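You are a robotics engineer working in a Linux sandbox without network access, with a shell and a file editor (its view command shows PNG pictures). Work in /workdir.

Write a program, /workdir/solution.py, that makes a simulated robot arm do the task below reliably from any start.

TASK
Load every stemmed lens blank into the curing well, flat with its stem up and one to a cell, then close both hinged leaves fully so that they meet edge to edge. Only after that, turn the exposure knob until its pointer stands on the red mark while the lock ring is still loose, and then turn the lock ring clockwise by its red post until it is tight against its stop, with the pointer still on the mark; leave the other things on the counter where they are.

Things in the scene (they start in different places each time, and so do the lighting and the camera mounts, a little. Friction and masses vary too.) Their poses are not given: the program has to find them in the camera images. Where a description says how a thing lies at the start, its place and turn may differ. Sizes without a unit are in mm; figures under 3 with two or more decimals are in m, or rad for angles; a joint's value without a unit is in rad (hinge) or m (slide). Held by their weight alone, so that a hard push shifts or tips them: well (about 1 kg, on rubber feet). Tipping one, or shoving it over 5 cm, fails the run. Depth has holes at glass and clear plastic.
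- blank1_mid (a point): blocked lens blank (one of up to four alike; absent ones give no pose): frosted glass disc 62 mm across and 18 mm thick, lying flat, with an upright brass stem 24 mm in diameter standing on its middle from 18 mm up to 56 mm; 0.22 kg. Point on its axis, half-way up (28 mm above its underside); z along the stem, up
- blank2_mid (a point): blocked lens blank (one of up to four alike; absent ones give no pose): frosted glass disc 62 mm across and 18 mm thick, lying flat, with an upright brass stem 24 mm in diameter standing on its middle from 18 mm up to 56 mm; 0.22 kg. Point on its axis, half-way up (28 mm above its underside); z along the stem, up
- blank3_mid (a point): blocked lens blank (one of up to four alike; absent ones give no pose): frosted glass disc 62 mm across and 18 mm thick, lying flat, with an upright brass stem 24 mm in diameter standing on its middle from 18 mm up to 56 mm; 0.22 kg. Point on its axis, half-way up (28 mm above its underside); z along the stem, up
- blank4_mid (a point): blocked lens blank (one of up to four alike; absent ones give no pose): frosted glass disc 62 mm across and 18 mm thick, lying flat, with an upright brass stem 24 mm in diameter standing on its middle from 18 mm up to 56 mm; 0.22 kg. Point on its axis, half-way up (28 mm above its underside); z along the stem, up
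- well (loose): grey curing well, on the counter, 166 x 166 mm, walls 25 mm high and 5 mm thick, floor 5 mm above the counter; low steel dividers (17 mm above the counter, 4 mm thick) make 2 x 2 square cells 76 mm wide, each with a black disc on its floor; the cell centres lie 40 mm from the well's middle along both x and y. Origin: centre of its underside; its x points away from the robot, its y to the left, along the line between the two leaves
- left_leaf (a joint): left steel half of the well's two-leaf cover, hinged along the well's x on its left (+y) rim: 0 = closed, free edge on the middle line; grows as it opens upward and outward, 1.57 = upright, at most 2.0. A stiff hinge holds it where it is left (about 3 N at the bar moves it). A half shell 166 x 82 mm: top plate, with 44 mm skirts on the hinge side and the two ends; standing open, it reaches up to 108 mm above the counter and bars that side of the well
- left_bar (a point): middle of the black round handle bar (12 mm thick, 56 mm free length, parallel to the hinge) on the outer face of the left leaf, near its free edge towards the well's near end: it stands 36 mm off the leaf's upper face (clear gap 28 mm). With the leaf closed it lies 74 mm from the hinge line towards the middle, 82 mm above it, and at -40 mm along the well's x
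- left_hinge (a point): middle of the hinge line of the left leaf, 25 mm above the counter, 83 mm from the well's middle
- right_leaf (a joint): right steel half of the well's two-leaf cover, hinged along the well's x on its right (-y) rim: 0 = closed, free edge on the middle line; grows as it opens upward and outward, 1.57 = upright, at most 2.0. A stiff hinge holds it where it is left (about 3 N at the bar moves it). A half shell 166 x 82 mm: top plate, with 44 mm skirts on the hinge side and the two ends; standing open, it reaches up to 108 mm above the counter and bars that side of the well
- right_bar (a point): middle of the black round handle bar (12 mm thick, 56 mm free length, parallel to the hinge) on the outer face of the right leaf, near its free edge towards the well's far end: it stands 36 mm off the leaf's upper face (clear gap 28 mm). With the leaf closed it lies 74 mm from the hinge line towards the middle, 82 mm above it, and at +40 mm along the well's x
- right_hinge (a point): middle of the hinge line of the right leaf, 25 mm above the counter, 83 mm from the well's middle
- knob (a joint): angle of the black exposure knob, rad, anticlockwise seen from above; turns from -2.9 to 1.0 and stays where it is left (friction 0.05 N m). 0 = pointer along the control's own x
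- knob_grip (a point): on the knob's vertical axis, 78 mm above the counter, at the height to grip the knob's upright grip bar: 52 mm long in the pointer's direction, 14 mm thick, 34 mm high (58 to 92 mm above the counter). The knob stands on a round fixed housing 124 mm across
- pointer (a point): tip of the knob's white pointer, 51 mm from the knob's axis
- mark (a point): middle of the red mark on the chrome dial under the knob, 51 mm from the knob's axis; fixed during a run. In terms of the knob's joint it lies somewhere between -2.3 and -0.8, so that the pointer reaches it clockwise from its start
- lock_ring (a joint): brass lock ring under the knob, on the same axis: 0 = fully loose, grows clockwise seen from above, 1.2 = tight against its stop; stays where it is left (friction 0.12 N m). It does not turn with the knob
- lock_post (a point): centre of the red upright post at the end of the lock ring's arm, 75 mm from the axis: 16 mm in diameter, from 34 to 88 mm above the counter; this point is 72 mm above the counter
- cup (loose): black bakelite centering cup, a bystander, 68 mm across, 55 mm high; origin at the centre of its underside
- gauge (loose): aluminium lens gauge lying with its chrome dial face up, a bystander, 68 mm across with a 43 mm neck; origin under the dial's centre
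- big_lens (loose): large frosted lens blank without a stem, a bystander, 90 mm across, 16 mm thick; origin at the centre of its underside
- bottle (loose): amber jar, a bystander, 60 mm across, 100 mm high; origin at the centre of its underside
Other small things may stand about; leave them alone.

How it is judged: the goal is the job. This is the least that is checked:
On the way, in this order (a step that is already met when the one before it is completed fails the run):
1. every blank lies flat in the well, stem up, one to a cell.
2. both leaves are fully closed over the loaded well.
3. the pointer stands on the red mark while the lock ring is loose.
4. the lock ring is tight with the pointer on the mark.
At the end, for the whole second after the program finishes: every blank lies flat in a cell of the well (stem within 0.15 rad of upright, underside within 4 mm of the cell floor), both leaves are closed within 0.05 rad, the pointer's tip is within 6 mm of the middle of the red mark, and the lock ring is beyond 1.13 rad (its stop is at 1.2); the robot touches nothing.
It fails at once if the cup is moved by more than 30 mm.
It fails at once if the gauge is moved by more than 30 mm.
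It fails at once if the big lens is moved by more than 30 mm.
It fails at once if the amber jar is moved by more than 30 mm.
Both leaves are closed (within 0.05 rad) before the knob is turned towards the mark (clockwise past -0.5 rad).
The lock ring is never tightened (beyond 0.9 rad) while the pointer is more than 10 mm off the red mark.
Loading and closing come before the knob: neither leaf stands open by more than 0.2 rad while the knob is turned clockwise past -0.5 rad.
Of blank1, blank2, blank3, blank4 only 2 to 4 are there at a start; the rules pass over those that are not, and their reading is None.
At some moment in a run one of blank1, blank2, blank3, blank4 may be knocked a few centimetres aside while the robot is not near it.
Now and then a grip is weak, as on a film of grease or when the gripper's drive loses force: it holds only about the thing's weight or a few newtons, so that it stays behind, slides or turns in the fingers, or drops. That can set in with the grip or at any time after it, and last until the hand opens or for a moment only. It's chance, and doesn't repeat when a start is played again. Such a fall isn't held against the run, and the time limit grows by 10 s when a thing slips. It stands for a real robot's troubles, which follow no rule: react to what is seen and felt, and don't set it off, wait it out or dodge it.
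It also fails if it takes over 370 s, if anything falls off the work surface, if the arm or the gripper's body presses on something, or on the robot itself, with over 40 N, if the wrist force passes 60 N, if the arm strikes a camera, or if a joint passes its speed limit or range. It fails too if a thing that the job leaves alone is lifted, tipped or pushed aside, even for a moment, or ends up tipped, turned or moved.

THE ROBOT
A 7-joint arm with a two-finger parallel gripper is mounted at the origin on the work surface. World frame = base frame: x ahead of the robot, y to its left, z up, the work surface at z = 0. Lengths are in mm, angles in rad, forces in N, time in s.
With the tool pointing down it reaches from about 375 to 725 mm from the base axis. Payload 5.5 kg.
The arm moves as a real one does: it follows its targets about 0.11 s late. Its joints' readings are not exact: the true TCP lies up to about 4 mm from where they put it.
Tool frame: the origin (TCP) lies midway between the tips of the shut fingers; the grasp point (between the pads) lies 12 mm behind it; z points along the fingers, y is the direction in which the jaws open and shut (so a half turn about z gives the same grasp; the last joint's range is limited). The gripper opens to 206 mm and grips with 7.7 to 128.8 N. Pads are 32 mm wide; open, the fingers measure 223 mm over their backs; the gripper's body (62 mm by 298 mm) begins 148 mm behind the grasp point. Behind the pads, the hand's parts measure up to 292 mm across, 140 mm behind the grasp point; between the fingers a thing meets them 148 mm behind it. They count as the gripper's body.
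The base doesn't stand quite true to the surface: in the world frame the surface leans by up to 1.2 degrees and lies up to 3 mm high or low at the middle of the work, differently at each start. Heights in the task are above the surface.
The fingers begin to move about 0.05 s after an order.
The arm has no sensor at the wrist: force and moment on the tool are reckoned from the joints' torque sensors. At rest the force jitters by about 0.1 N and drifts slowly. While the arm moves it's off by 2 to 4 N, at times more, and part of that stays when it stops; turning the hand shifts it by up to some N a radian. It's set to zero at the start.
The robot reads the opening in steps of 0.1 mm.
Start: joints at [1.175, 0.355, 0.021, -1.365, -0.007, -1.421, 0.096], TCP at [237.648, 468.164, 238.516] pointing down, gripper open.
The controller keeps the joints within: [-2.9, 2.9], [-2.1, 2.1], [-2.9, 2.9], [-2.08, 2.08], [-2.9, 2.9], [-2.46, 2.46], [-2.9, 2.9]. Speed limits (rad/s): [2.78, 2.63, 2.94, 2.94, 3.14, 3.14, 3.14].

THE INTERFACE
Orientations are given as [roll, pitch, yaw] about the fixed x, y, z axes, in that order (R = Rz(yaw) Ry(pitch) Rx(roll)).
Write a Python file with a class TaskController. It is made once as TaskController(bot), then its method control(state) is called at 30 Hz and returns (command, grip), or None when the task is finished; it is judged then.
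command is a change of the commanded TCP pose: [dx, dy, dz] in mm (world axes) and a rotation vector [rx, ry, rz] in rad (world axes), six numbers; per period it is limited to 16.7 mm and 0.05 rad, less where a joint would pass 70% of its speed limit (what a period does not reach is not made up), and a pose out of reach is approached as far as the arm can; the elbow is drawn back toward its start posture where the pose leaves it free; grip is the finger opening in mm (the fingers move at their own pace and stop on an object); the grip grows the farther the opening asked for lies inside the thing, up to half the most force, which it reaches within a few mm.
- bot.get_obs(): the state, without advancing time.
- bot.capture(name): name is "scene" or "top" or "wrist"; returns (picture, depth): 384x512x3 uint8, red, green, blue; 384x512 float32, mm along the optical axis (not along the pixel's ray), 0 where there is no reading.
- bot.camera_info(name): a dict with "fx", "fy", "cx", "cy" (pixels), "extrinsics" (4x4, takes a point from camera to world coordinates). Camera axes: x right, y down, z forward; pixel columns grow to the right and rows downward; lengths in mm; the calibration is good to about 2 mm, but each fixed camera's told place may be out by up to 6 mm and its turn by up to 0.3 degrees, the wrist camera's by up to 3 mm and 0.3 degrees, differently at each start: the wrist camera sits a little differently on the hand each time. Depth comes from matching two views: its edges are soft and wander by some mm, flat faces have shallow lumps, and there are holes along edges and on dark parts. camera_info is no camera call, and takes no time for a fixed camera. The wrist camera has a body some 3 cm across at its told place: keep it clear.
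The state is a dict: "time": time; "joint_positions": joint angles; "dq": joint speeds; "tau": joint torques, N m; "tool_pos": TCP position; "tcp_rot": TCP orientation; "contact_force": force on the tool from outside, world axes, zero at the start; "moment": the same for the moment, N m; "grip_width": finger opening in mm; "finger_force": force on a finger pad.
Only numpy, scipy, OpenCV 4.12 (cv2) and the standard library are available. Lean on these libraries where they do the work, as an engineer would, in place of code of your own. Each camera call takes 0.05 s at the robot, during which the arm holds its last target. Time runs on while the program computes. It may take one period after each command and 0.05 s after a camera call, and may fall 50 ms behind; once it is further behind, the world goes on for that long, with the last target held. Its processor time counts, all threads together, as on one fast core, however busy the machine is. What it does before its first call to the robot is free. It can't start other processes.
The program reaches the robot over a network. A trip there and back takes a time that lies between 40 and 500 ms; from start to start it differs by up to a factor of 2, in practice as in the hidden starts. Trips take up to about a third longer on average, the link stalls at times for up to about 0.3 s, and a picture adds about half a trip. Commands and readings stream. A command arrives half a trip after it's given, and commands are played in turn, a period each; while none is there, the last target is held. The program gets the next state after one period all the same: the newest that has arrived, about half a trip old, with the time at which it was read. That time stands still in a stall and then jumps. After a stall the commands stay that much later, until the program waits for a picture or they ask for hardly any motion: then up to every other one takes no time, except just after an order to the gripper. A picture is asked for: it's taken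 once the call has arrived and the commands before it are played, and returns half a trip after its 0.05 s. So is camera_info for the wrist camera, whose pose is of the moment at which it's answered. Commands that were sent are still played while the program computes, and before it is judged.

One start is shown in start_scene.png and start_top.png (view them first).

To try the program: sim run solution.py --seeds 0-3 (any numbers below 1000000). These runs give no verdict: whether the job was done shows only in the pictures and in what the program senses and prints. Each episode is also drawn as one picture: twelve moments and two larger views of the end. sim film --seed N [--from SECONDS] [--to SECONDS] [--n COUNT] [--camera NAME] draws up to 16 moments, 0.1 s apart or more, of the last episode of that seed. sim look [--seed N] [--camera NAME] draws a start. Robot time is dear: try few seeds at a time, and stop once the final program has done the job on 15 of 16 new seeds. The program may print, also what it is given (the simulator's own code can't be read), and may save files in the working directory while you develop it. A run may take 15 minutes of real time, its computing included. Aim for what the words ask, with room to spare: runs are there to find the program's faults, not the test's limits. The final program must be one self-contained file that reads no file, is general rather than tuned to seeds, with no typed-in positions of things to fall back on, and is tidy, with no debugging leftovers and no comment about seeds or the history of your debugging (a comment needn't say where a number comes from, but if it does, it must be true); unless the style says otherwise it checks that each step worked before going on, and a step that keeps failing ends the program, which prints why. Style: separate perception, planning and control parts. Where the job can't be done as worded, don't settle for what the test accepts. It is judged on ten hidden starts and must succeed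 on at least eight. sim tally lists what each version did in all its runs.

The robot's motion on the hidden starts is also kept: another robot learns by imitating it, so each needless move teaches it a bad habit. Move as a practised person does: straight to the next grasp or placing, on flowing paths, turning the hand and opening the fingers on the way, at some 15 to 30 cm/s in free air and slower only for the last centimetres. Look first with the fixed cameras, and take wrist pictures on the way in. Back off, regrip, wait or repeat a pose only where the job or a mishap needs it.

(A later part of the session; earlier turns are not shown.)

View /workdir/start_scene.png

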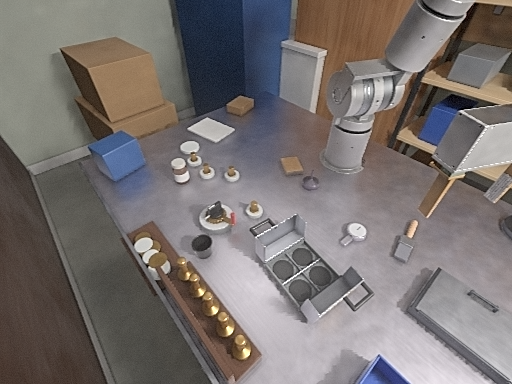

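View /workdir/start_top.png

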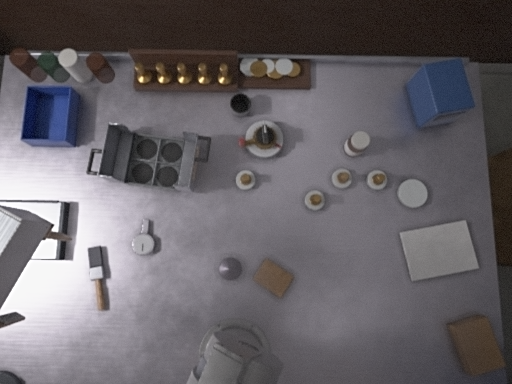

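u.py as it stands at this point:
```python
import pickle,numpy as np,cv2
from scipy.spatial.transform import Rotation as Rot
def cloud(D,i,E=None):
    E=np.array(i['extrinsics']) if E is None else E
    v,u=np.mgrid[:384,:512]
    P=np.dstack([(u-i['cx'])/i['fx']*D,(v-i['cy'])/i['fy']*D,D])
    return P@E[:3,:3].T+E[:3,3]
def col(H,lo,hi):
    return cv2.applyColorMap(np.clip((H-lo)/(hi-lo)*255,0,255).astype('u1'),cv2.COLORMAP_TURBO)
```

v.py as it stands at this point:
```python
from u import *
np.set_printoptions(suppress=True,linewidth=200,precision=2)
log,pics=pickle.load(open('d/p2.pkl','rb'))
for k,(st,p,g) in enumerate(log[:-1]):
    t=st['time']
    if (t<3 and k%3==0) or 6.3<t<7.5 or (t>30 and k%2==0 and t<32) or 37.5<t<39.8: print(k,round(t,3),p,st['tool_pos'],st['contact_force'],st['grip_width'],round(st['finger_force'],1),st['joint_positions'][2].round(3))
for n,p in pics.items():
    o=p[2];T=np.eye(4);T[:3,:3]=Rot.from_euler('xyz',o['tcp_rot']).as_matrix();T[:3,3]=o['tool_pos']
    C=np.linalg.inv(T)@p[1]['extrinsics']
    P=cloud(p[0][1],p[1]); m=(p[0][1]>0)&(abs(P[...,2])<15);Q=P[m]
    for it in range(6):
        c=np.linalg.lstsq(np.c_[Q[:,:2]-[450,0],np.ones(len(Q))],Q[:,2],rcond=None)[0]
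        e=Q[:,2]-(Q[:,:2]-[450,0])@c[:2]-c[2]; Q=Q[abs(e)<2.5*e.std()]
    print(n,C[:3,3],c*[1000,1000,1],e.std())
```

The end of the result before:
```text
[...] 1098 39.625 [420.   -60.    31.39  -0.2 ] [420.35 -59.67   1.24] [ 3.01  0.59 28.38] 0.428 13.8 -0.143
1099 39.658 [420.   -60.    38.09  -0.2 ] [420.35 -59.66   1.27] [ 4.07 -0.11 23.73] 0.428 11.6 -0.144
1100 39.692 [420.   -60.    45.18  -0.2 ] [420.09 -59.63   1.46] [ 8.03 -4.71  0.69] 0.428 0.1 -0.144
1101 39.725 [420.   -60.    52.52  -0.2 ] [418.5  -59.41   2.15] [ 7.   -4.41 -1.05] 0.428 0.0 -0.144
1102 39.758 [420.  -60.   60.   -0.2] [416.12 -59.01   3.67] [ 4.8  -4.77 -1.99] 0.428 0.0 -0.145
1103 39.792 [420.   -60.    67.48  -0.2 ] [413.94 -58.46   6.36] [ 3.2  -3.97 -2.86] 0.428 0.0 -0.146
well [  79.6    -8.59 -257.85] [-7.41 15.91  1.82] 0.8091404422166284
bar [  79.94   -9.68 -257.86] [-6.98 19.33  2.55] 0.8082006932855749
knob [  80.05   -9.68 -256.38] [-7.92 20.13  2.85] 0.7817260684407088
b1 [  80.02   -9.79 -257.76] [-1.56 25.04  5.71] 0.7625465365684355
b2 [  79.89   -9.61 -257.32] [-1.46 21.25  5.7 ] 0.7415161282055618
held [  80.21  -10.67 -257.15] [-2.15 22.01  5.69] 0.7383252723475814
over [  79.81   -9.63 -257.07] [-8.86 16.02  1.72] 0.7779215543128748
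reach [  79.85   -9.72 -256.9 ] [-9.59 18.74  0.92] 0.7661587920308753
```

```bash
cd /workdir; cat > v.py <<'E'
from u import *
np.set_printoptions(suppress=True,linewidth=200,precision=2)
log,pics=pickle.load(open('d/p2.pkl','rb'))
def lev(n):
    p=pics[n];P=cloud(p[0][1],p[1]); m=(p[0][1]>0)&(abs(P[...,2])<15);Q=P[m]
    for it in range(6):
        c=np.linalg.lstsq(np.c_[Q[:,:2],np.ones(len(Q))],Q[:,2],rcond=None)[0]
        e=Q[:,2]-(Q[:,:2])@c[:2]-c[2]; Q=Q[abs(e)<2.5*e.std()]
    P[...,2]-=P[...,:2]@c[:2]+c[2]
    m=(p[0][1]>0)&(P[...,2]<118)
    return P[m],p[0][0][m][:,::-1]
o=np.full((1500,1800,3),(90,40,0),'u1')
def plot(a,b,C,x0,y0,s):
    u=(x0+a*s).astype(int);v=(y0-b*s).astype(int);m=(u>0)&(u<1799)&(v>0)&(v<1499)
    for du in (0,1):
        for dv in (0,1): o[v[m]+dv,u[m]+du]=np.clip(C[m].astype(int)*1.5+30,0,255)
for k in range(0,101,10):
    for y0 in (450,950): o[y0-4*k]=(0,80,0)
P,C=lev('knob'); c=np.array([554,-70]); r=np.hypot(*(P[:,:2]-c).T); m=r<90; plot(r[m],P[m,2],C[m],50,450,4)
P,C=lev('b1'); c=np.array([495,-266]); m=np.hypot(*(P[:,:2]-c).T)<45; c=P[m&(P[:,2]>50),:2].mean(0);print(c); r=np.hypot(*(P[:,:2]-c).T); m=r<45; plot(r[m],P[m,2],C[m],500,450,4)
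P,C=lev('over'); a=-0.2; Q=(P[:,:2]-[518,270])@np.array([[np.cos(a),-np.sin(a)],[np.sin(a),np.cos(a)]]); m=(abs(Q[:,0])<70)&(abs(Q[:,1])<210); plot(-Q[m,1],P[m,2],C[m],900,950,4)
cv2.imwrite('pics/b.png',np.vstack([o[:1000],np.hstack([cv2.resize(pics[n][0][0][y:y+120,x:x+150,::-1],None,fx=4,fy=4,interpolation=cv2.INTER_CUBIC) for n,x,y in (('knob',185,135),('bar',325,110),('b1',30,170))])]))
def fing(D,i,o):
    T=np.eye(4);T[:3,:3]=Rot.from_euler('xyz',o['tcp_rot']).as_matrix();T[:3,3]=o['tool_pos']
    Cm=np.eye(4);Cm[:3,:3]=Rot.from_euler('xyz',[-12.29,-.03,90.03],degrees=True).as_matrix();Cm[:3,3]=[80.1,-9.6,-257.7]
    P=cloud(D,i,Cm)[D>0]; w=o['grip_width']/2; out=[]
    for z0,z1 in((-125,-95),(-80,-50),(-50,-20)):
        Q=P[(P[:,2]>z0)&(P[:,2]<z1)]
        for s in(-1,1):
            y=s*Q[:,1]-w
            f=Q[(y>2)&(y<8)&(Q[:,0]>9)&(Q[:,0]<22)]; g=Q[(abs(y)<6)&(abs(Q[:,0])<9)]
            out+=[np.median(f[:,0]),np.median(g[:,1])-s*w]
    print(np.array(out))
for k in range(8):
    d=pickle.load(open(f'd/s{k}.pkl','rb')); fing(d['wrist'][1],d['wrist_i'],d['obs'])
for n,p in pics.items(): fing(p[0][1],p[1],p[2])
E
python3 v.py 2>&1 | grep -v -i warn
```

View /workdir/pics/b.png

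```text
  return _methods._mean(a, axis=axis, dtype=dtype,
  ret = ret.dtype.type(ret / rcount)
[ 492.85 -258.66]
[14.3  -1.99 13.17  3.67 14.13  0.62 14.25  1.08 13.59  0.28 13.97  0.97]
[13.29 -4.34 15.35  0.05 14.4  -2.02 14.79 -2.58 13.92 -2.35 14.82 -2.74]
[13.72 -2.37 12.74  3.15 14.01  0.1  12.81  0.75 14.05  0.07 13.05  0.97]
[14.98 -2.42 15.07  2.33 16.    0.2  15.96  0.1  15.84  0.04 16.32 -0.33]
[14.96 -2.39 14.97  2.75 16.46 -0.01 16.93  0.11 16.22 -0.1  16.61 -0.01]
[17.18 -1.74 15.03  3.3  18.37  0.24 17.1   1.22 17.68  0.23 17.32  1.3 ]
[15.65 -1.7  13.9   3.51 15.56  0.56 15.7   1.2  15.8   0.58 15.48  0.99]
[14.04 -3.09 16.15  1.55 15.41 -0.89 16.07 -0.59 14.95 -1.01 16.13 -0.42]
[14.58 -1.8  14.17  3.57 14.37  0.45 14.06  1.19 15.02  0.33 14.94  0.99]
[14.61 -1.95 14.02  3.66 14.46  0.58 14.1   1.12 15.09  0.29 14.34  1.46]
[14.59 -1.92 13.97  3.44 14.27  0.46 13.99  1.11 15.    0.27 14.52  1.28]
[14.56 -1.79 13.91  3.56 14.25  0.34 14.22  0.87 14.8   0.12 14.2   1.07]
[14.47 -1.92 14.14  3.47 14.35  0.33 14.08  0.88 14.8   0.37 14.39  1.05]
[14.81 -1.83 14.51  3.49 14.6   0.66 14.58  0.85 14.    3.17 14.24 -0.58]
[14.84 -1.77 14.58  3.7  14.37  0.77 14.57  0.7  13.69  3.17 14.74 -0.71]
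[14.7   4.1  14.21  3.67 15.06   nan 14.54   nan 14.25   nan 14.53   nan]
```

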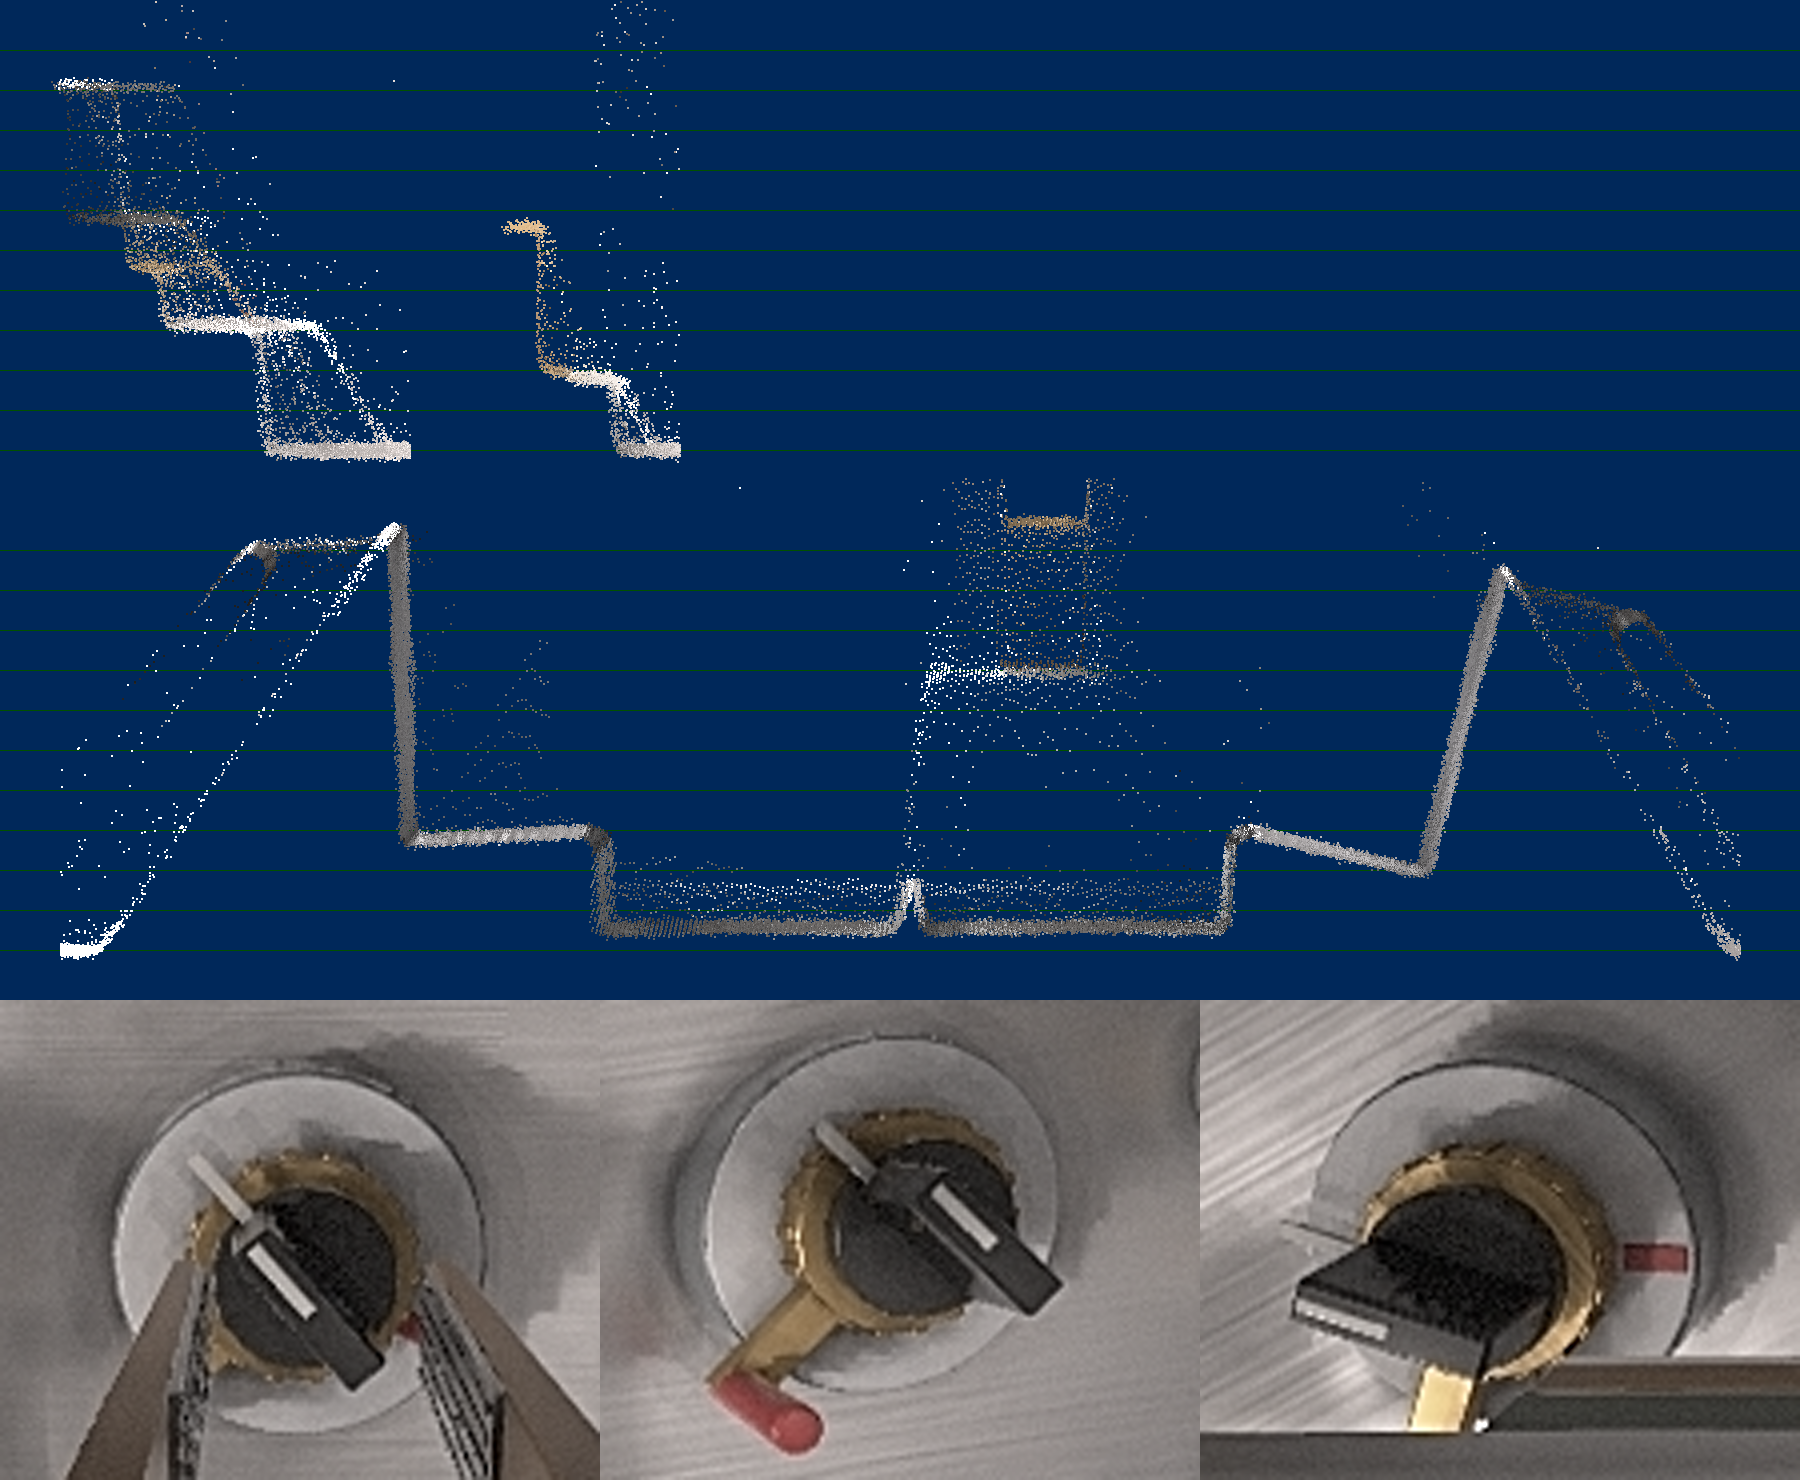

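```bash
cd /workdir; cat > p1.py <<'E'
"""Load the lens blanks into the curing well, close it, set the exposure knob and lock it.

Three parts: perception (pictures to poses), planning (poses to hand paths) and control
(paths to commands, and the job's sequence with its checks).  Lengths are in mm, angles in
rad.  Poses are in the counter frame: the base frame levelled to the work surface.  A hand
pose is (x, y, z, yaw) of the TCP, with the fingers pointing down.
"""
from dataclasses import dataclass

import cv2
import numpy as np
from scipy import ndimage
from scipy.optimize import least_squares
from scipy.spatial.transform import Rotation

cv2.setNumThreads(1)

# ======================================================================================
# Shapes of the things and of the hand
# ======================================================================================

DISC_R, DISC_H, STEM_R, BLANK_H = 31.0, 18.0, 12.0, 56.0
WELL_HALF, WELL_FLOOR, HINGE_H, CELL_OFFSET = 83.0, 5.0, 25.0, 40.0
BAR_IN, BAR_UP, BAR_ALONG, BAR_D = 74.0, 82.0, 40.0, 12.0
LEFT, RIGHT = 1, -1
CELLS = ((1, RIGHT), (1, LEFT), (-1, LEFT), (-1, RIGHT))   # signs of x and y, in loading order
HOUSING_R, DIAL_H, KNOB_H, KNOB_THICK, MARK_R = 62.0, 31.0, 92.0, 14.0, 51.0
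POST_ORBIT, POST_D, POST_H, RING_TRAVEL = 75.0, 16.0, 88.0, 1.2
FINGER_HALF_WIDTH, FINGER_THICK = 16.0, 10.0
WORK_CENTRE = np.array([520.0, 0.0, 0.0])


class Failure(Exception):
    """A step could not be done; the message says why."""


def wrap(angle):
    return (angle + np.pi) % (2 * np.pi) - np.pi


def unit(angle):
    return np.array([np.cos(angle), np.sin(angle)])


def bearing(xy):
    return np.arctan2(xy[..., 1], xy[..., 0])


def turned(xy, angle):
    c, s = np.cos(angle), np.sin(angle)
    return np.asarray(xy) @ np.array([[c, s], [-s, c]])


def norm(v):
    return np.linalg.norm(v, axis=-1)


@dataclass
class Blank:
    base: np.ndarray   # centre of the underside
    axis: np.ndarray   # unit vector along the stem

    @property
    def tilt(self):
        return np.arccos(np.clip(self.axis[2], -1, 1))

    def along(self, distance):
        return self.base + distance * self.axis


@dataclass
class Well:
    xy: np.ndarray
    yaw: float
    leaf: dict         # opening angle by side

    def local(self, xy):
        return turned(xy - self.xy, -self.yaw)

    def cell_centre(self, cell):
        return self.xy + turned(CELL_OFFSET * np.array(cell), self.yaw)

    def bar(self, side, angle):
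        """Middle of a leaf's handle bar at the given opening angle."""
        inward, up = turned([BAR_IN, BAR_UP], angle)
        return np.r_[self.xy + turned(side * np.array([-BAR_ALONG, WELL_HALF - inward]), self.yaw),
                     HINGE_H + up]

    def seat_of(self, blank):
        """The cell in which a blank lies flat, or None."""
        if blank.tilt < 0.1 and abs(blank.base[2] - WELL_FLOOR) < 3.5:
            for cell in CELLS:
                if norm(blank.base[:2] - self.cell_centre(cell)) < 15:
                    return cell
        return None


@dataclass
class Dial:
    xy: np.ndarray
    pointer: float     # bearings from the axis
    post: float

    def post_at(self, angle):
        return self.xy + POST_ORBIT * unit(angle)


# ======================================================================================
# Perception
# ======================================================================================

def transform(rotation, translation):
    matrix = np.eye(4)
    matrix[:3, :3], matrix[:3, 3] = rotation, translation
    return matrix


def tool_transform(state):
    return transform(Rotation.from_euler("xyz", state["tcp_rot"]).as_matrix(), state["tool_pos"])


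def pixel_rays(info, pose, shape):
    """Each pixel's ray, scaled to unit depth, in the frame in which the camera has this pose."""
    row, col = np.indices(shape, dtype=np.float32)
    rays = np.dstack([(col - info["cx"]) / info["fx"], (row - info["cy"]) / info["fy"], np.ones(shape)])
    return (rays @ pose[:3, :3].T).astype(np.float32)


def thinned(index, count):
    return index[np.linspace(0, len(index) - 1, min(count, len(index))).astype(int)]


class View:
    """One picture as flat per-pixel arrays; `points` holds x, y and height above the counter."""

    def __init__(self, shot, info, pose):
        image, depth = shot
        self.shape = depth.shape
        self.eye = pose[:3, 3]
        self.rays = pixel_rays(info, pose, self.shape).reshape(-1, 3)
        self.valid = depth.ravel() > 0
        self.points = self.rays * depth.reshape(-1, 1) + self.eye.astype(np.float32)
        self.plane, counter = self._fit_counter()
        self.points[:, 2] -= self.floor(self.points[:, :2])

        box = np.ones((3, 3), np.uint8)
        step = cv2.dilate(depth, box) - cv2.erode(np.where(depth > 0, depth, np.float32(1e4)), box)
        self.solid = self.valid & (step.ravel() < 0.035 * depth.ravel())   # not smeared across an edge

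        colour = cv2.GaussianBlur(image.astype(np.float32), (0, 0), 0.7).reshape(-1, 3) + 1
        grey = np.median(colour[counter] / colour[counter].mean(axis=1, keepdims=True), axis=0)
        r, g, b = (colour / grey.astype(np.float32)).T
        self.red = (r - g > 0.22 * (r + g)) & (r - b > 0.15 * (r + b)) & (g < 1.3 * b) & (r > 25)
        self.brass = (r - b > 0.18 * (r + b)) & (g > 1.18 * b) & (r > g) & (r > 25)

    def _fit_counter(self):
        x, y, z = self.points.T
        index = thinned(np.flatnonzero(self.valid & (abs(z) < 30) & (x > 100) & (x < 760) & (abs(y) < 600)), 4000)
        if len(index) < 300:
            raise Failure("the counter is not in view")
        design, z = np.c_[self.points[index, :2], np.ones(len(index))], z[index]
        keep = abs(z - np.median(z)) < 10
        for _ in range(6):
            plane = np.linalg.lstsq(design[keep], z[keep], rcond=None)[0]
            error = abs(z - design @ plane)
            keep = error < 3.5 * np.median(error[keep])
        return plane, index[keep]

    def floor(self, xy):
        """Where this picture puts the counter's surface, as z of the counter frame."""
        return xy @ self.plane[:2] + self.plane[2]

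    def at_height(self, index, height):
        """Where the rays of these pixels cross a level; more exact than depth for known heights."""
        rays = self.rays[index]
        rise = rays[:, 2] - rays[:, :2] @ self.plane[:2]
        return self.eye[:2] + rays[:, :2] * ((height + self.floor(self.eye[:2]) - self.eye[2]) / rise)[:, None]

    def near(self, xy, radius):
        return self.valid & ((self.points[:, 0] - xy[0]) ** 2 + (self.points[:, 1] - xy[1]) ** 2 < radius ** 2)

    def blobs(self, mask, least):
        """Pixel indices of each connected part of the mask, largest first."""
        _, labels, stats, _ = cv2.connectedComponentsWithStats(mask.reshape(self.shape).astype(np.uint8))
        area = stats[1:, cv2.CC_STAT_AREA]
        return [np.flatnonzero(labels == k + 1) for k in np.argsort(-area) if area[k] >= least]


def level_frame(view):
    """World pose of the counter frame, from a view made in world coordinates."""
    normal = np.r_[-view.plane[:2], 1.0]
    rotation = Rotation.align_vectors([normal / norm(normal)], [[0, 0, 1]])[0].as_matrix()
    return transform(rotation, WORK_CENTRE - rotation @ WORK_CENTRE)


def mount_error(depth, info, mount, opening):
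    """Sideways error of the wrist camera's told place, from where it sees the open fingers."""
    points = (pixel_rays(info, mount, depth.shape) * depth[..., None] + mount[:3, 3])[depth > 0]
    x, y, _ = points[(points[:, 2] > -80) & (points[:, 2] < -30)].T
    behind_pad = abs(y) - opening / 2
    pads = [(abs(behind_pad) < 6) & (abs(x) < 9) & (side * y > 0) for side in (LEFT, RIGHT)]
    if min(pad.sum() for pad in pads) < 15:
        return np.zeros(3)
    dy = np.mean([np.median(y[pad]) for pad in pads])
    behind_pad = abs(y - dy) - opening / 2
    edges = (behind_pad > 2) & (behind_pad < 8) & (abs(x - FINGER_HALF_WIDTH) < 7)
    edge_blur = 0.6    # soft depth edges make the fingers look this much narrower
    dx = np.median(x[edges]) + edge_blur - FINGER_HALF_WIDTH if edges.sum() >= 15 else 0.0
    return np.array([dx, dy, 0.0])


class HeightMap:
    """Heights of what stands on the counter, on a grid."""
    STEP = 5.0
    ORIGIN = np.array([100.0, -700.0])
    SHAPE = (170, 280)

    def __init__(self, view):
        points = view.points[view.valid & (view.points[:, 2] < 200)]
        cell = np.rint((points[:, :2] - self.ORIGIN) / self.STEP).astype(int)
        inside = ((cell >= 0) & (cell < self.SHAPE)).all(axis=1)
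        self.grid = np.zeros(self.SHAPE, np.float32)
        np.maximum.at(self.grid, tuple(cell[inside].T), points[inside, 2])

    def cell_centres(self):
        return self.ORIGIN + self.STEP * np.moveaxis(np.indices(self.SHAPE), 0, -1)

    def highest(self, xy, radius):
        """Greatest height within the radius of each place."""
        size = 2 * int(round(radius / self.STEP)) + 1
        grown = cv2.dilate(self.grid, cv2.getStructuringElement(cv2.MORPH_ELLIPSE, (size, size)))
        return ndimage.map_coordinates(grown, np.moveaxis((xy - self.ORIGIN) / self.STEP, -1, 0),
                                       order=0, mode="nearest")

    def best_match(self, template, reach, turns):
        """Place and turn at which a height template, a function of local x and y, fits best."""
        half = int(reach / self.STEP)
        offsets = self.STEP * np.moveaxis(np.mgrid[-half:half + 1, -half:half + 1], 0, -1)
        grid = cv2.GaussianBlur(np.minimum(self.grid, 100), (0, 0), 1.0)
        distance = norm(self.cell_centres()[half:-half, half:-half])
        results = []
        for turn in turns:
            model = cv2.GaussianBlur(template(*turned(offsets, -turn).transpose(2, 0, 1)).astype(np.float32), (0, 0), 1.0)
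            score = np.where((distance > 330) & (distance < 760), cv2.matchTemplate(grid, model, cv2.TM_CCORR_NORMED), 0)
            cell = np.unravel_index(score.argmax(), score.shape)
            results.append((score[cell], self.ORIGIN + self.STEP * (np.array(cell) + half), turn))
        return max(results, key=lambda result: result[0])


def box_distance(*excess):
    """Signed distance to a box or cylinder, given by how far a point exceeds each of its extents."""
    return np.sqrt(sum(np.maximum(e, 0) ** 2 for e in excess)) + np.minimum(np.maximum.reduce(excess), 0)


def robust_fit(residual, start, scales, units):
    for scale in scales:
        start = least_squares(residual, start, loss="cauchy", f_scale=scale, x_scale=units,
                              max_nfev=10, ftol=1e-3, xtol=1e-6).x
    return start


# ---- the well ----

def well_distance(well, points):
    """Signed distance from each point to the well with its leaves."""
    x, y = well.local(points[:, :2]).T
    z, ax, ay = points[:, 2], abs(x), abs(y)
    outer = np.maximum(ax, ay)
    parts = [box_distance(outer - WELL_HALF, z - WELL_FLOOR),
             box_distance(abs(outer - 80.5) - 2.5, z - HINGE_H),
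             box_distance(np.minimum(ax, ay) - 2, outer - WELL_HALF, z - 17)]
    for side, angle in well.leaf.items():
        inward, up = turned(np.c_[WELL_HALF - side * y, z - HINGE_H], -angle).T
        along_bar = abs(x + side * BAR_ALONG)
        parts += [box_distance(ax - WELL_HALF, abs(inward - 42) - 41, abs(up - 45.5) - 1.5),
                  box_distance(ax - WELL_HALF, abs(inward - 2.5) - 1.5, abs(up - 23) - 23),
                  box_distance(abs(ax - 81.5) - 1.5, abs(inward - 42) - 41, abs(up - 23) - 23),
                  box_distance(np.hypot(inward - BAR_IN, up - BAR_UP) - BAR_D / 2, along_bar - 39),
                  box_distance(np.hypot(inward - BAR_IN, along_bar - 34) - BAR_D / 2, abs(up - 65) - 19)]
    return np.minimum.reduce(parts)


def fit_well(view, guess, scales=(5.0, 1.2)):
    """Refine the well's pose and leaf angles on a view."""
    index = np.flatnonzero(view.near(guess.xy, 215) & view.solid & (view.points[:, 2] > 9) & (view.points[:, 2] < 135))
    index = thinned(index, 4000)
    points = view.points[thinned(index[well_distance(guess, view.points[index]) < 25], 1500)].astype(float)
    if len(points) < 200:
        raise Failure("the well is not where it was expected")

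    def build(p):
        return Well(p[:2], p[2], {LEFT: p[3], RIGHT: p[4]})

    start = np.r_[guess.xy, guess.yaw, guess.leaf[LEFT], guess.leaf[RIGHT]]
    return build(robust_fit(lambda p: well_distance(build(p), points), start, scales, [1, 1, .01, .01, .01]))


def search_leaves(view, well):
    """The well with each leaf at the angle, over its whole range, that explains most points."""
    index = np.flatnonzero(view.near(well.xy, 215) & view.solid & (view.points[:, 2] > 40) & (view.points[:, 2] < 135))
    points = view.points[thinned(index, 700)]
    angles = np.arange(0, 2.01, 0.08)
    hits = np.array([abs(well_distance(Well(well.xy, well.yaw, {LEFT: a, RIGHT: a}), points)) < 5 for a in angles])
    y = well.local(points[:, :2])[:, 1]
    return Well(well.xy, well.yaw, {side: angles[hits[:, side * y > 0].sum(axis=1).argmax()] for side in (LEFT, RIGHT)})


def find_well(view, heights):
    def template(x, y):
        outer = np.maximum(abs(x), abs(y))
        return np.select([outer < 76, outer < 86, (abs(x) < 86) & (abs(y) < 125) & (abs(x) < 72),
                          (abs(x) < 86) & (abs(y) < 148)], [9, 25, 30, 80], 0)

    score, xy, yaw = heights.best_match(template, 170, np.arange(-np.pi / 2, np.pi / 2, 0.1))
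    if score < 0.55:
        raise Failure("the well was not found")
    return fit_well(view, search_leaves(view, Well(xy, yaw, {})), scales=(8.0, 3.0))


# ---- the knob and the lock ring ----

def dial_heights(dial, crossing, blur):
    """Heights a camera would measure on the control, built from level slices seen along its rays."""
    def disc(height, centre, radius):
        return height, norm(crossing[height] - centre) - radius

    def strip(height, angle, start, end, width):
        x, y = turned(crossing[height] - dial.xy, -angle).T
        return height, np.maximum(abs(x - (start + end) / 2) - (end - start) / 2, abs(y) - width / 2)

    post = dial.post_at(dial.post)
    slices = [disc(15, dial.xy, HOUSING_R), disc(DIAL_H, dial.xy, HOUSING_R - 1),
              strip(46, dial.post, 0, POST_ORBIT, 16), disc(46, dial.xy, 37),
              disc(58, dial.xy, 27), strip(58, dial.pointer, 0, MARK_R, 5), disc(58, post, POST_D / 2),
              strip(75, dial.pointer, -26, 26, KNOB_THICK), disc(75, post, POST_D / 2),
              disc(POST_H, post, POST_D / 2), strip(KNOB_H, dial.pointer, -26, 26, KNOB_THICK)]
    seen = 0.0
    for height, outside in slices:
        seen = seen + (height - seen) * 0.5 * (1 - np.tanh(outside / blur))
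    return seen


def fit_dial(view, guess, blur):
    """Refine the control's axis and find the bearings of its pointer and its post."""
    index = thinned(np.flatnonzero(view.near(guess.xy, 92) & (view.points[:, 2] < 100)), 3000)
    if len(index) < 300:
        raise Failure("the knob is not where it was expected")
    crossing = {h: view.at_height(index, h) for h in (15, DIAL_H, 46, 58, 75, POST_H, KNOB_H)}
    measured = view.points[index, 2]

    def residual(p):
        return dial_heights(Dial(p[:2], p[2], p[3]), crossing, blur) - measured

    def misfit(p):
        return np.minimum(abs(residual(p)), 25).sum()

    def refine(p, scales):
        return robust_fit(residual, p, scales, [1, 1, .02, .02])

    post = view.points[view.near(guess.xy, 100) & view.red & (view.points[:, 2] > 55) & (view.points[:, 2] < 100), :2]
    p = refine(np.r_[guess.xy, guess.pointer, bearing(post.mean(axis=0) - guess.xy) if len(post) > 2 else guess.post], [10.0])
    p = refine(min((p + [0, 0, turn, 0] for turn in np.arange(0, np.pi, np.pi / 10)), key=misfit), [10.0, 5.0])
    p = min(p, p + [0, 0, np.pi, 0], key=misfit)
    p = refine(p, [5.0])
    return Dial(p[:2], wrap(p[2]), wrap(p[3]))


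def find_dial(view, heights):
    def template(x, y):
        radius = np.hypot(x, y)
        return np.select([radius < 26, radius < 37, radius < HOUSING_R], [68, 48, 33], 0)

    posts = view.points[view.valid & view.red & (view.points[:, 2] > 45) & (view.points[:, 2] < 100), :2]
    score, xy, _ = heights.best_match(template, 75, [0.0])
    if score < 0.85:
        raise Failure("the knob was not found")
    return fit_dial(view, Dial(xy, 0.0, np.pi / 2), blur=5.0)


def find_mark(view, dial):
    """Bearing of the red mark from the knob's axis, or None if it is hidden."""
    index = np.flatnonzero(view.red)
    offset = view.at_height(index, DIAL_H) - dial.xy
    mask = np.zeros_like(view.red)
    mask[index] = (abs(norm(offset) - MARK_R) < 12) & (abs(wrap(bearing(offset) - dial.post)) > 0.5)
    blobs = view.blobs(mask, 15)
    return bearing(view.at_height(blobs[0], DIAL_H).mean(axis=0) - dial.xy) if blobs else None


# ---- the blanks ----

def blank_distances(blank, points):
    """Signed distances to a blank's glass disc and to its brass stem with the collar."""
    offset = points - blank.base
    up = offset @ blank.axis
    radius = norm(offset - up[:, None] * blank.axis)
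    disc = box_distance(radius - DISC_R, abs(up - DISC_H / 2) - DISC_H / 2)
    stem = box_distance(radius - STEM_R, abs(up - 37) - 19)
    return disc, np.minimum(stem, box_distance(radius - 17, abs(up - 19) - 1))


def fit_blank(brass, other):
    """Pose of the blank that explains a patch of brass points and the points around it, or None."""
    brass = brass[thinned(np.arange(len(brass)), 200)].astype(float)
    other = other[thinned(np.arange(len(other)), 450)].astype(float)
    points, is_brass = np.r_[brass, other], np.arange(len(brass) + len(other)) < len(brass)
    if len(other) < 40:
        return None

    def distances(blank):
        disc, stem = blank_distances(blank, points)
        return np.where(is_brass, stem, np.minimum(disc, abs(stem) + 1.5))

    def refine(guess):
        across = np.linalg.svd(guess.axis[None])[2][1:]

        def build(p):
            axis = guess.axis + p[3:] @ across
            axis = axis / norm(axis)
            return Blank(p[:3] - 28 * axis, axis)

        return build(robust_fit(lambda p: distances(build(p)), np.r_[guess.along(28), 0, 0], (3.0, 1.0), [1, 1, 1, .03, .03]))

    def support(blank):
        close = abs(distances(blank)) < 2
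        on_disc = close & ~is_brass & (abs(blank_distances(blank, points)[1]) > 4)
        return close[is_brass].mean(), on_disc.sum() / min(len(other), 300)

    top = brass[brass[:, 2] > np.percentile(brass[:, 2], 90) - 3].mean(axis=0)
    blank = refine(Blank(top - [0, 0, BLANK_H], np.array([0.0, 0.0, 1.0])))
    if blank.tilt > 0.1 or min(support(blank)) < 0.5:
        axes = [np.r_[np.sin(tilt) * unit(turn), np.cos(tilt)]
                for tilt in (0.5, 1.0, 1.55, 2.03) for turn in np.arange(0, 2 * np.pi, np.pi / 8)]
        guesses = [Blank(brass.mean(axis=0) - [0, 0, 8] - 36 * axis, axis) for axis in axes]
        guesses.sort(key=lambda guess: np.minimum(abs(distances(guess)), 10).sum())
        blank = max([blank] + [refine(guess) for guess in guesses[:3]], key=lambda fit: sum(support(fit)))
    stem_share, disc_share = support(blank)
    return blank if stem_share > 0.6 and disc_share > 0.25 else None


def blanks_seen(view, xy, radius, well, dial, usable):
    """Blanks, in any attitude, within the radius of a place in a wrist view."""
    index = np.flatnonzero(view.near(xy, radius + 60) & usable & (view.points[:, 2] > 8))
    index = index[norm(view.points[index, :2] - dial.xy) > HOUSING_R + 3]
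    brass = np.zeros_like(view.brass)
    brass[index] = view.brass[index]
    blanks = []
    for blob in view.blobs(brass, 40):
        stem = view.points[blob[view.solid[blob]]]
        if len(stem) < 25 or norm(stem[:, :2].mean(axis=0) - xy) > radius:
            continue
        centre = stem.mean(axis=0)
        if any(norm(blank.along(37) - centre) < 25 for blank in blanks):
            continue
        other = view.points[index[view.solid[index] & ~view.brass[index]]]
        other = other[norm(other - centre) < 55]
        blank = fit_blank(stem, other[well_distance(well, other) > 3])
        if blank is not None:
            blanks.append(blank)
    return blanks


def find_blanks(view, dial):
    """Rough places of the blanks in the overhead view: small brass patches that stand alone."""
    height, reach = view.points[:, 2], norm(view.points[:, :2])
    mask = view.brass & (view.near(WORK_CENTRE, 900) & (reach > 300) & (reach < 770) & (height < 100) | ~view.valid)
    mask &= ~view.near(dial.xy, HOUSING_R + 12)
    places = []
    for blob in view.blobs(mask, 20):
        blob = blob[view.valid[blob]]
        if not 15 <= len(blob) <= 220:
            continue
        xy = view.points[blob, :2].mean(axis=0)
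        around = view.near(xy, 42)
        if (norm(xy - dial.xy) > 82 and 35 < np.percentile(height[around], 97)
                and (around & ~view.brass & (height > 10)).sum() > 90):
            places.append(xy)
    return places

E
cat > t1.py <<'E'
exec(open('p1.py').read())
import pickle,time
np.set_printoptions(suppress=True,linewidth=200,precision=2)
ims=[]
def proj(view,i,pose,p):
    p=np.array(p,float).reshape(-1,3).copy(); p[:,2]+=view.floor(p[:,:2]); q=(p-pose[:3,3])@pose[:3,:3]
    return np.c_[q[:,0]/q[:,2]*i['fx']+i['cx'],q[:,1]/q[:,2]*i['fy']+i['cy']]
for k in range(8):
    d=pickle.load(open(f'd/s{k}.pkl','rb')); i=d['top_i']; t=time.time()
    F=level_frame(View(d['top'],i,i['extrinsics'])); pose=np.linalg.inv(F)@i['extrinsics']
    v=View(d['top'],i,pose); H=HeightMap(v); t1=time.time(); w=find_well(v,H);t2=time.time(); dl=find_dial(v,H);t3=time.time(); bs=find_blanks(v,dl)
    print(k,np.diff([t,t1,t2,t3,time.time()]),w.xy,round(w.yaw,2),np.array(list(w.leaf.values())),dl.xy,round(dl.pointer,2),round(dl.post,2),np.array(bs).round().tolist())
    im=d['top'][0][:,:,::-1].copy(); im[v.brass.reshape(v.shape)]=(0,200,200); im[v.red.reshape(v.shape)]=(255,0,255); im=cv2.resize(im,None,fx=2,fy=2)
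    pts=[np.r_[w.cell_centre(c),5] for c in CELLS]+[w.bar(s,w.leaf[s]) for s in (1,-1)]+[np.r_[b,40] for b in bs]+[np.r_[dl.xy,92],np.r_[dl.post_at(dl.post),88],np.r_[dl.xy+51*unit(dl.pointer),58]]
    for u in proj(v,i,pose,pts): cv2.circle(im,tuple((u*2+.5).astype(int).tolist()),3,(0,0,255),-1)
    ims.append(im[100:620,60:900])
cv2.imwrite('pics/b.png',np.vstack([np.hstack(ims[i:i+2]) for i in (0,2,4,6)]))
E
OMP_NUM_THREADS=1 python3 t1.py
```

View /workdir/pics/b.png

```text
0 [0.37 0.15 0.13 0.02] [519.25 266.69] -0.18 [1.64 1.78] [550.43 -73.44] 0.68 2.25 [[490.0, -260.0], [335.0, -277.0], [575.0, -230.0]]
1 [0.2  0.12 0.11 0.01] [484.17 283.26] 0.15 [1.64 1.82] [ 635.49 -126.43] 0.93 2.29 [[489.0, -276.0], [517.0, -165.0]]
2 [0.07 0.14 0.09 0.02] [608.58 188.07] -0.16 [1.58 1.78] [ 568.2  -318.29] 0.06 1.72 [[437.0, -305.0], [431.0, -113.0], [452.0, -21.0]]
3 [0.09 0.13 0.09 0.01] [612.38 168.66] 0.03 [1.81 1.69] [ 611.34 -244.93] 0.31 2.18 [[505.0, -351.0], [360.0, -348.0]]
4 [0.09 0.13 0.11 0.02] [506.6  280.82] -0.16 [1.7  1.74] [ 633.09 -186.78] 0.04 2.06 [[357.0, -276.0], [555.0, -69.0], [408.0, -177.0], [564.0, -297.0]]
5 [0.17 0.13 0.11 0.02] [676.51 114.38] -0.1 [1.62 1.82] [ 610.39 -137.77] 0.16 2.2 [[489.0, -369.0], [561.0, -377.0], [376.0, -181.0], [497.0, -45.0]]
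6 [0.07 0.12 0.1  0.01] [614.54  91.02] -0.05 [1.79 1.71] [ 598.61 -207.98] -0.45 1.62 [[480.0, -435.0], [509.0, -87.0]]
7 [0.11 0.14 0.09 0.02] [533.84 168.09] -0.1 [1.73 1.79] [ 610.88 -215.44] 0.19 2.04 [[467.0, -474.0], [546.0, -381.0], [427.0, -121.0]]
```

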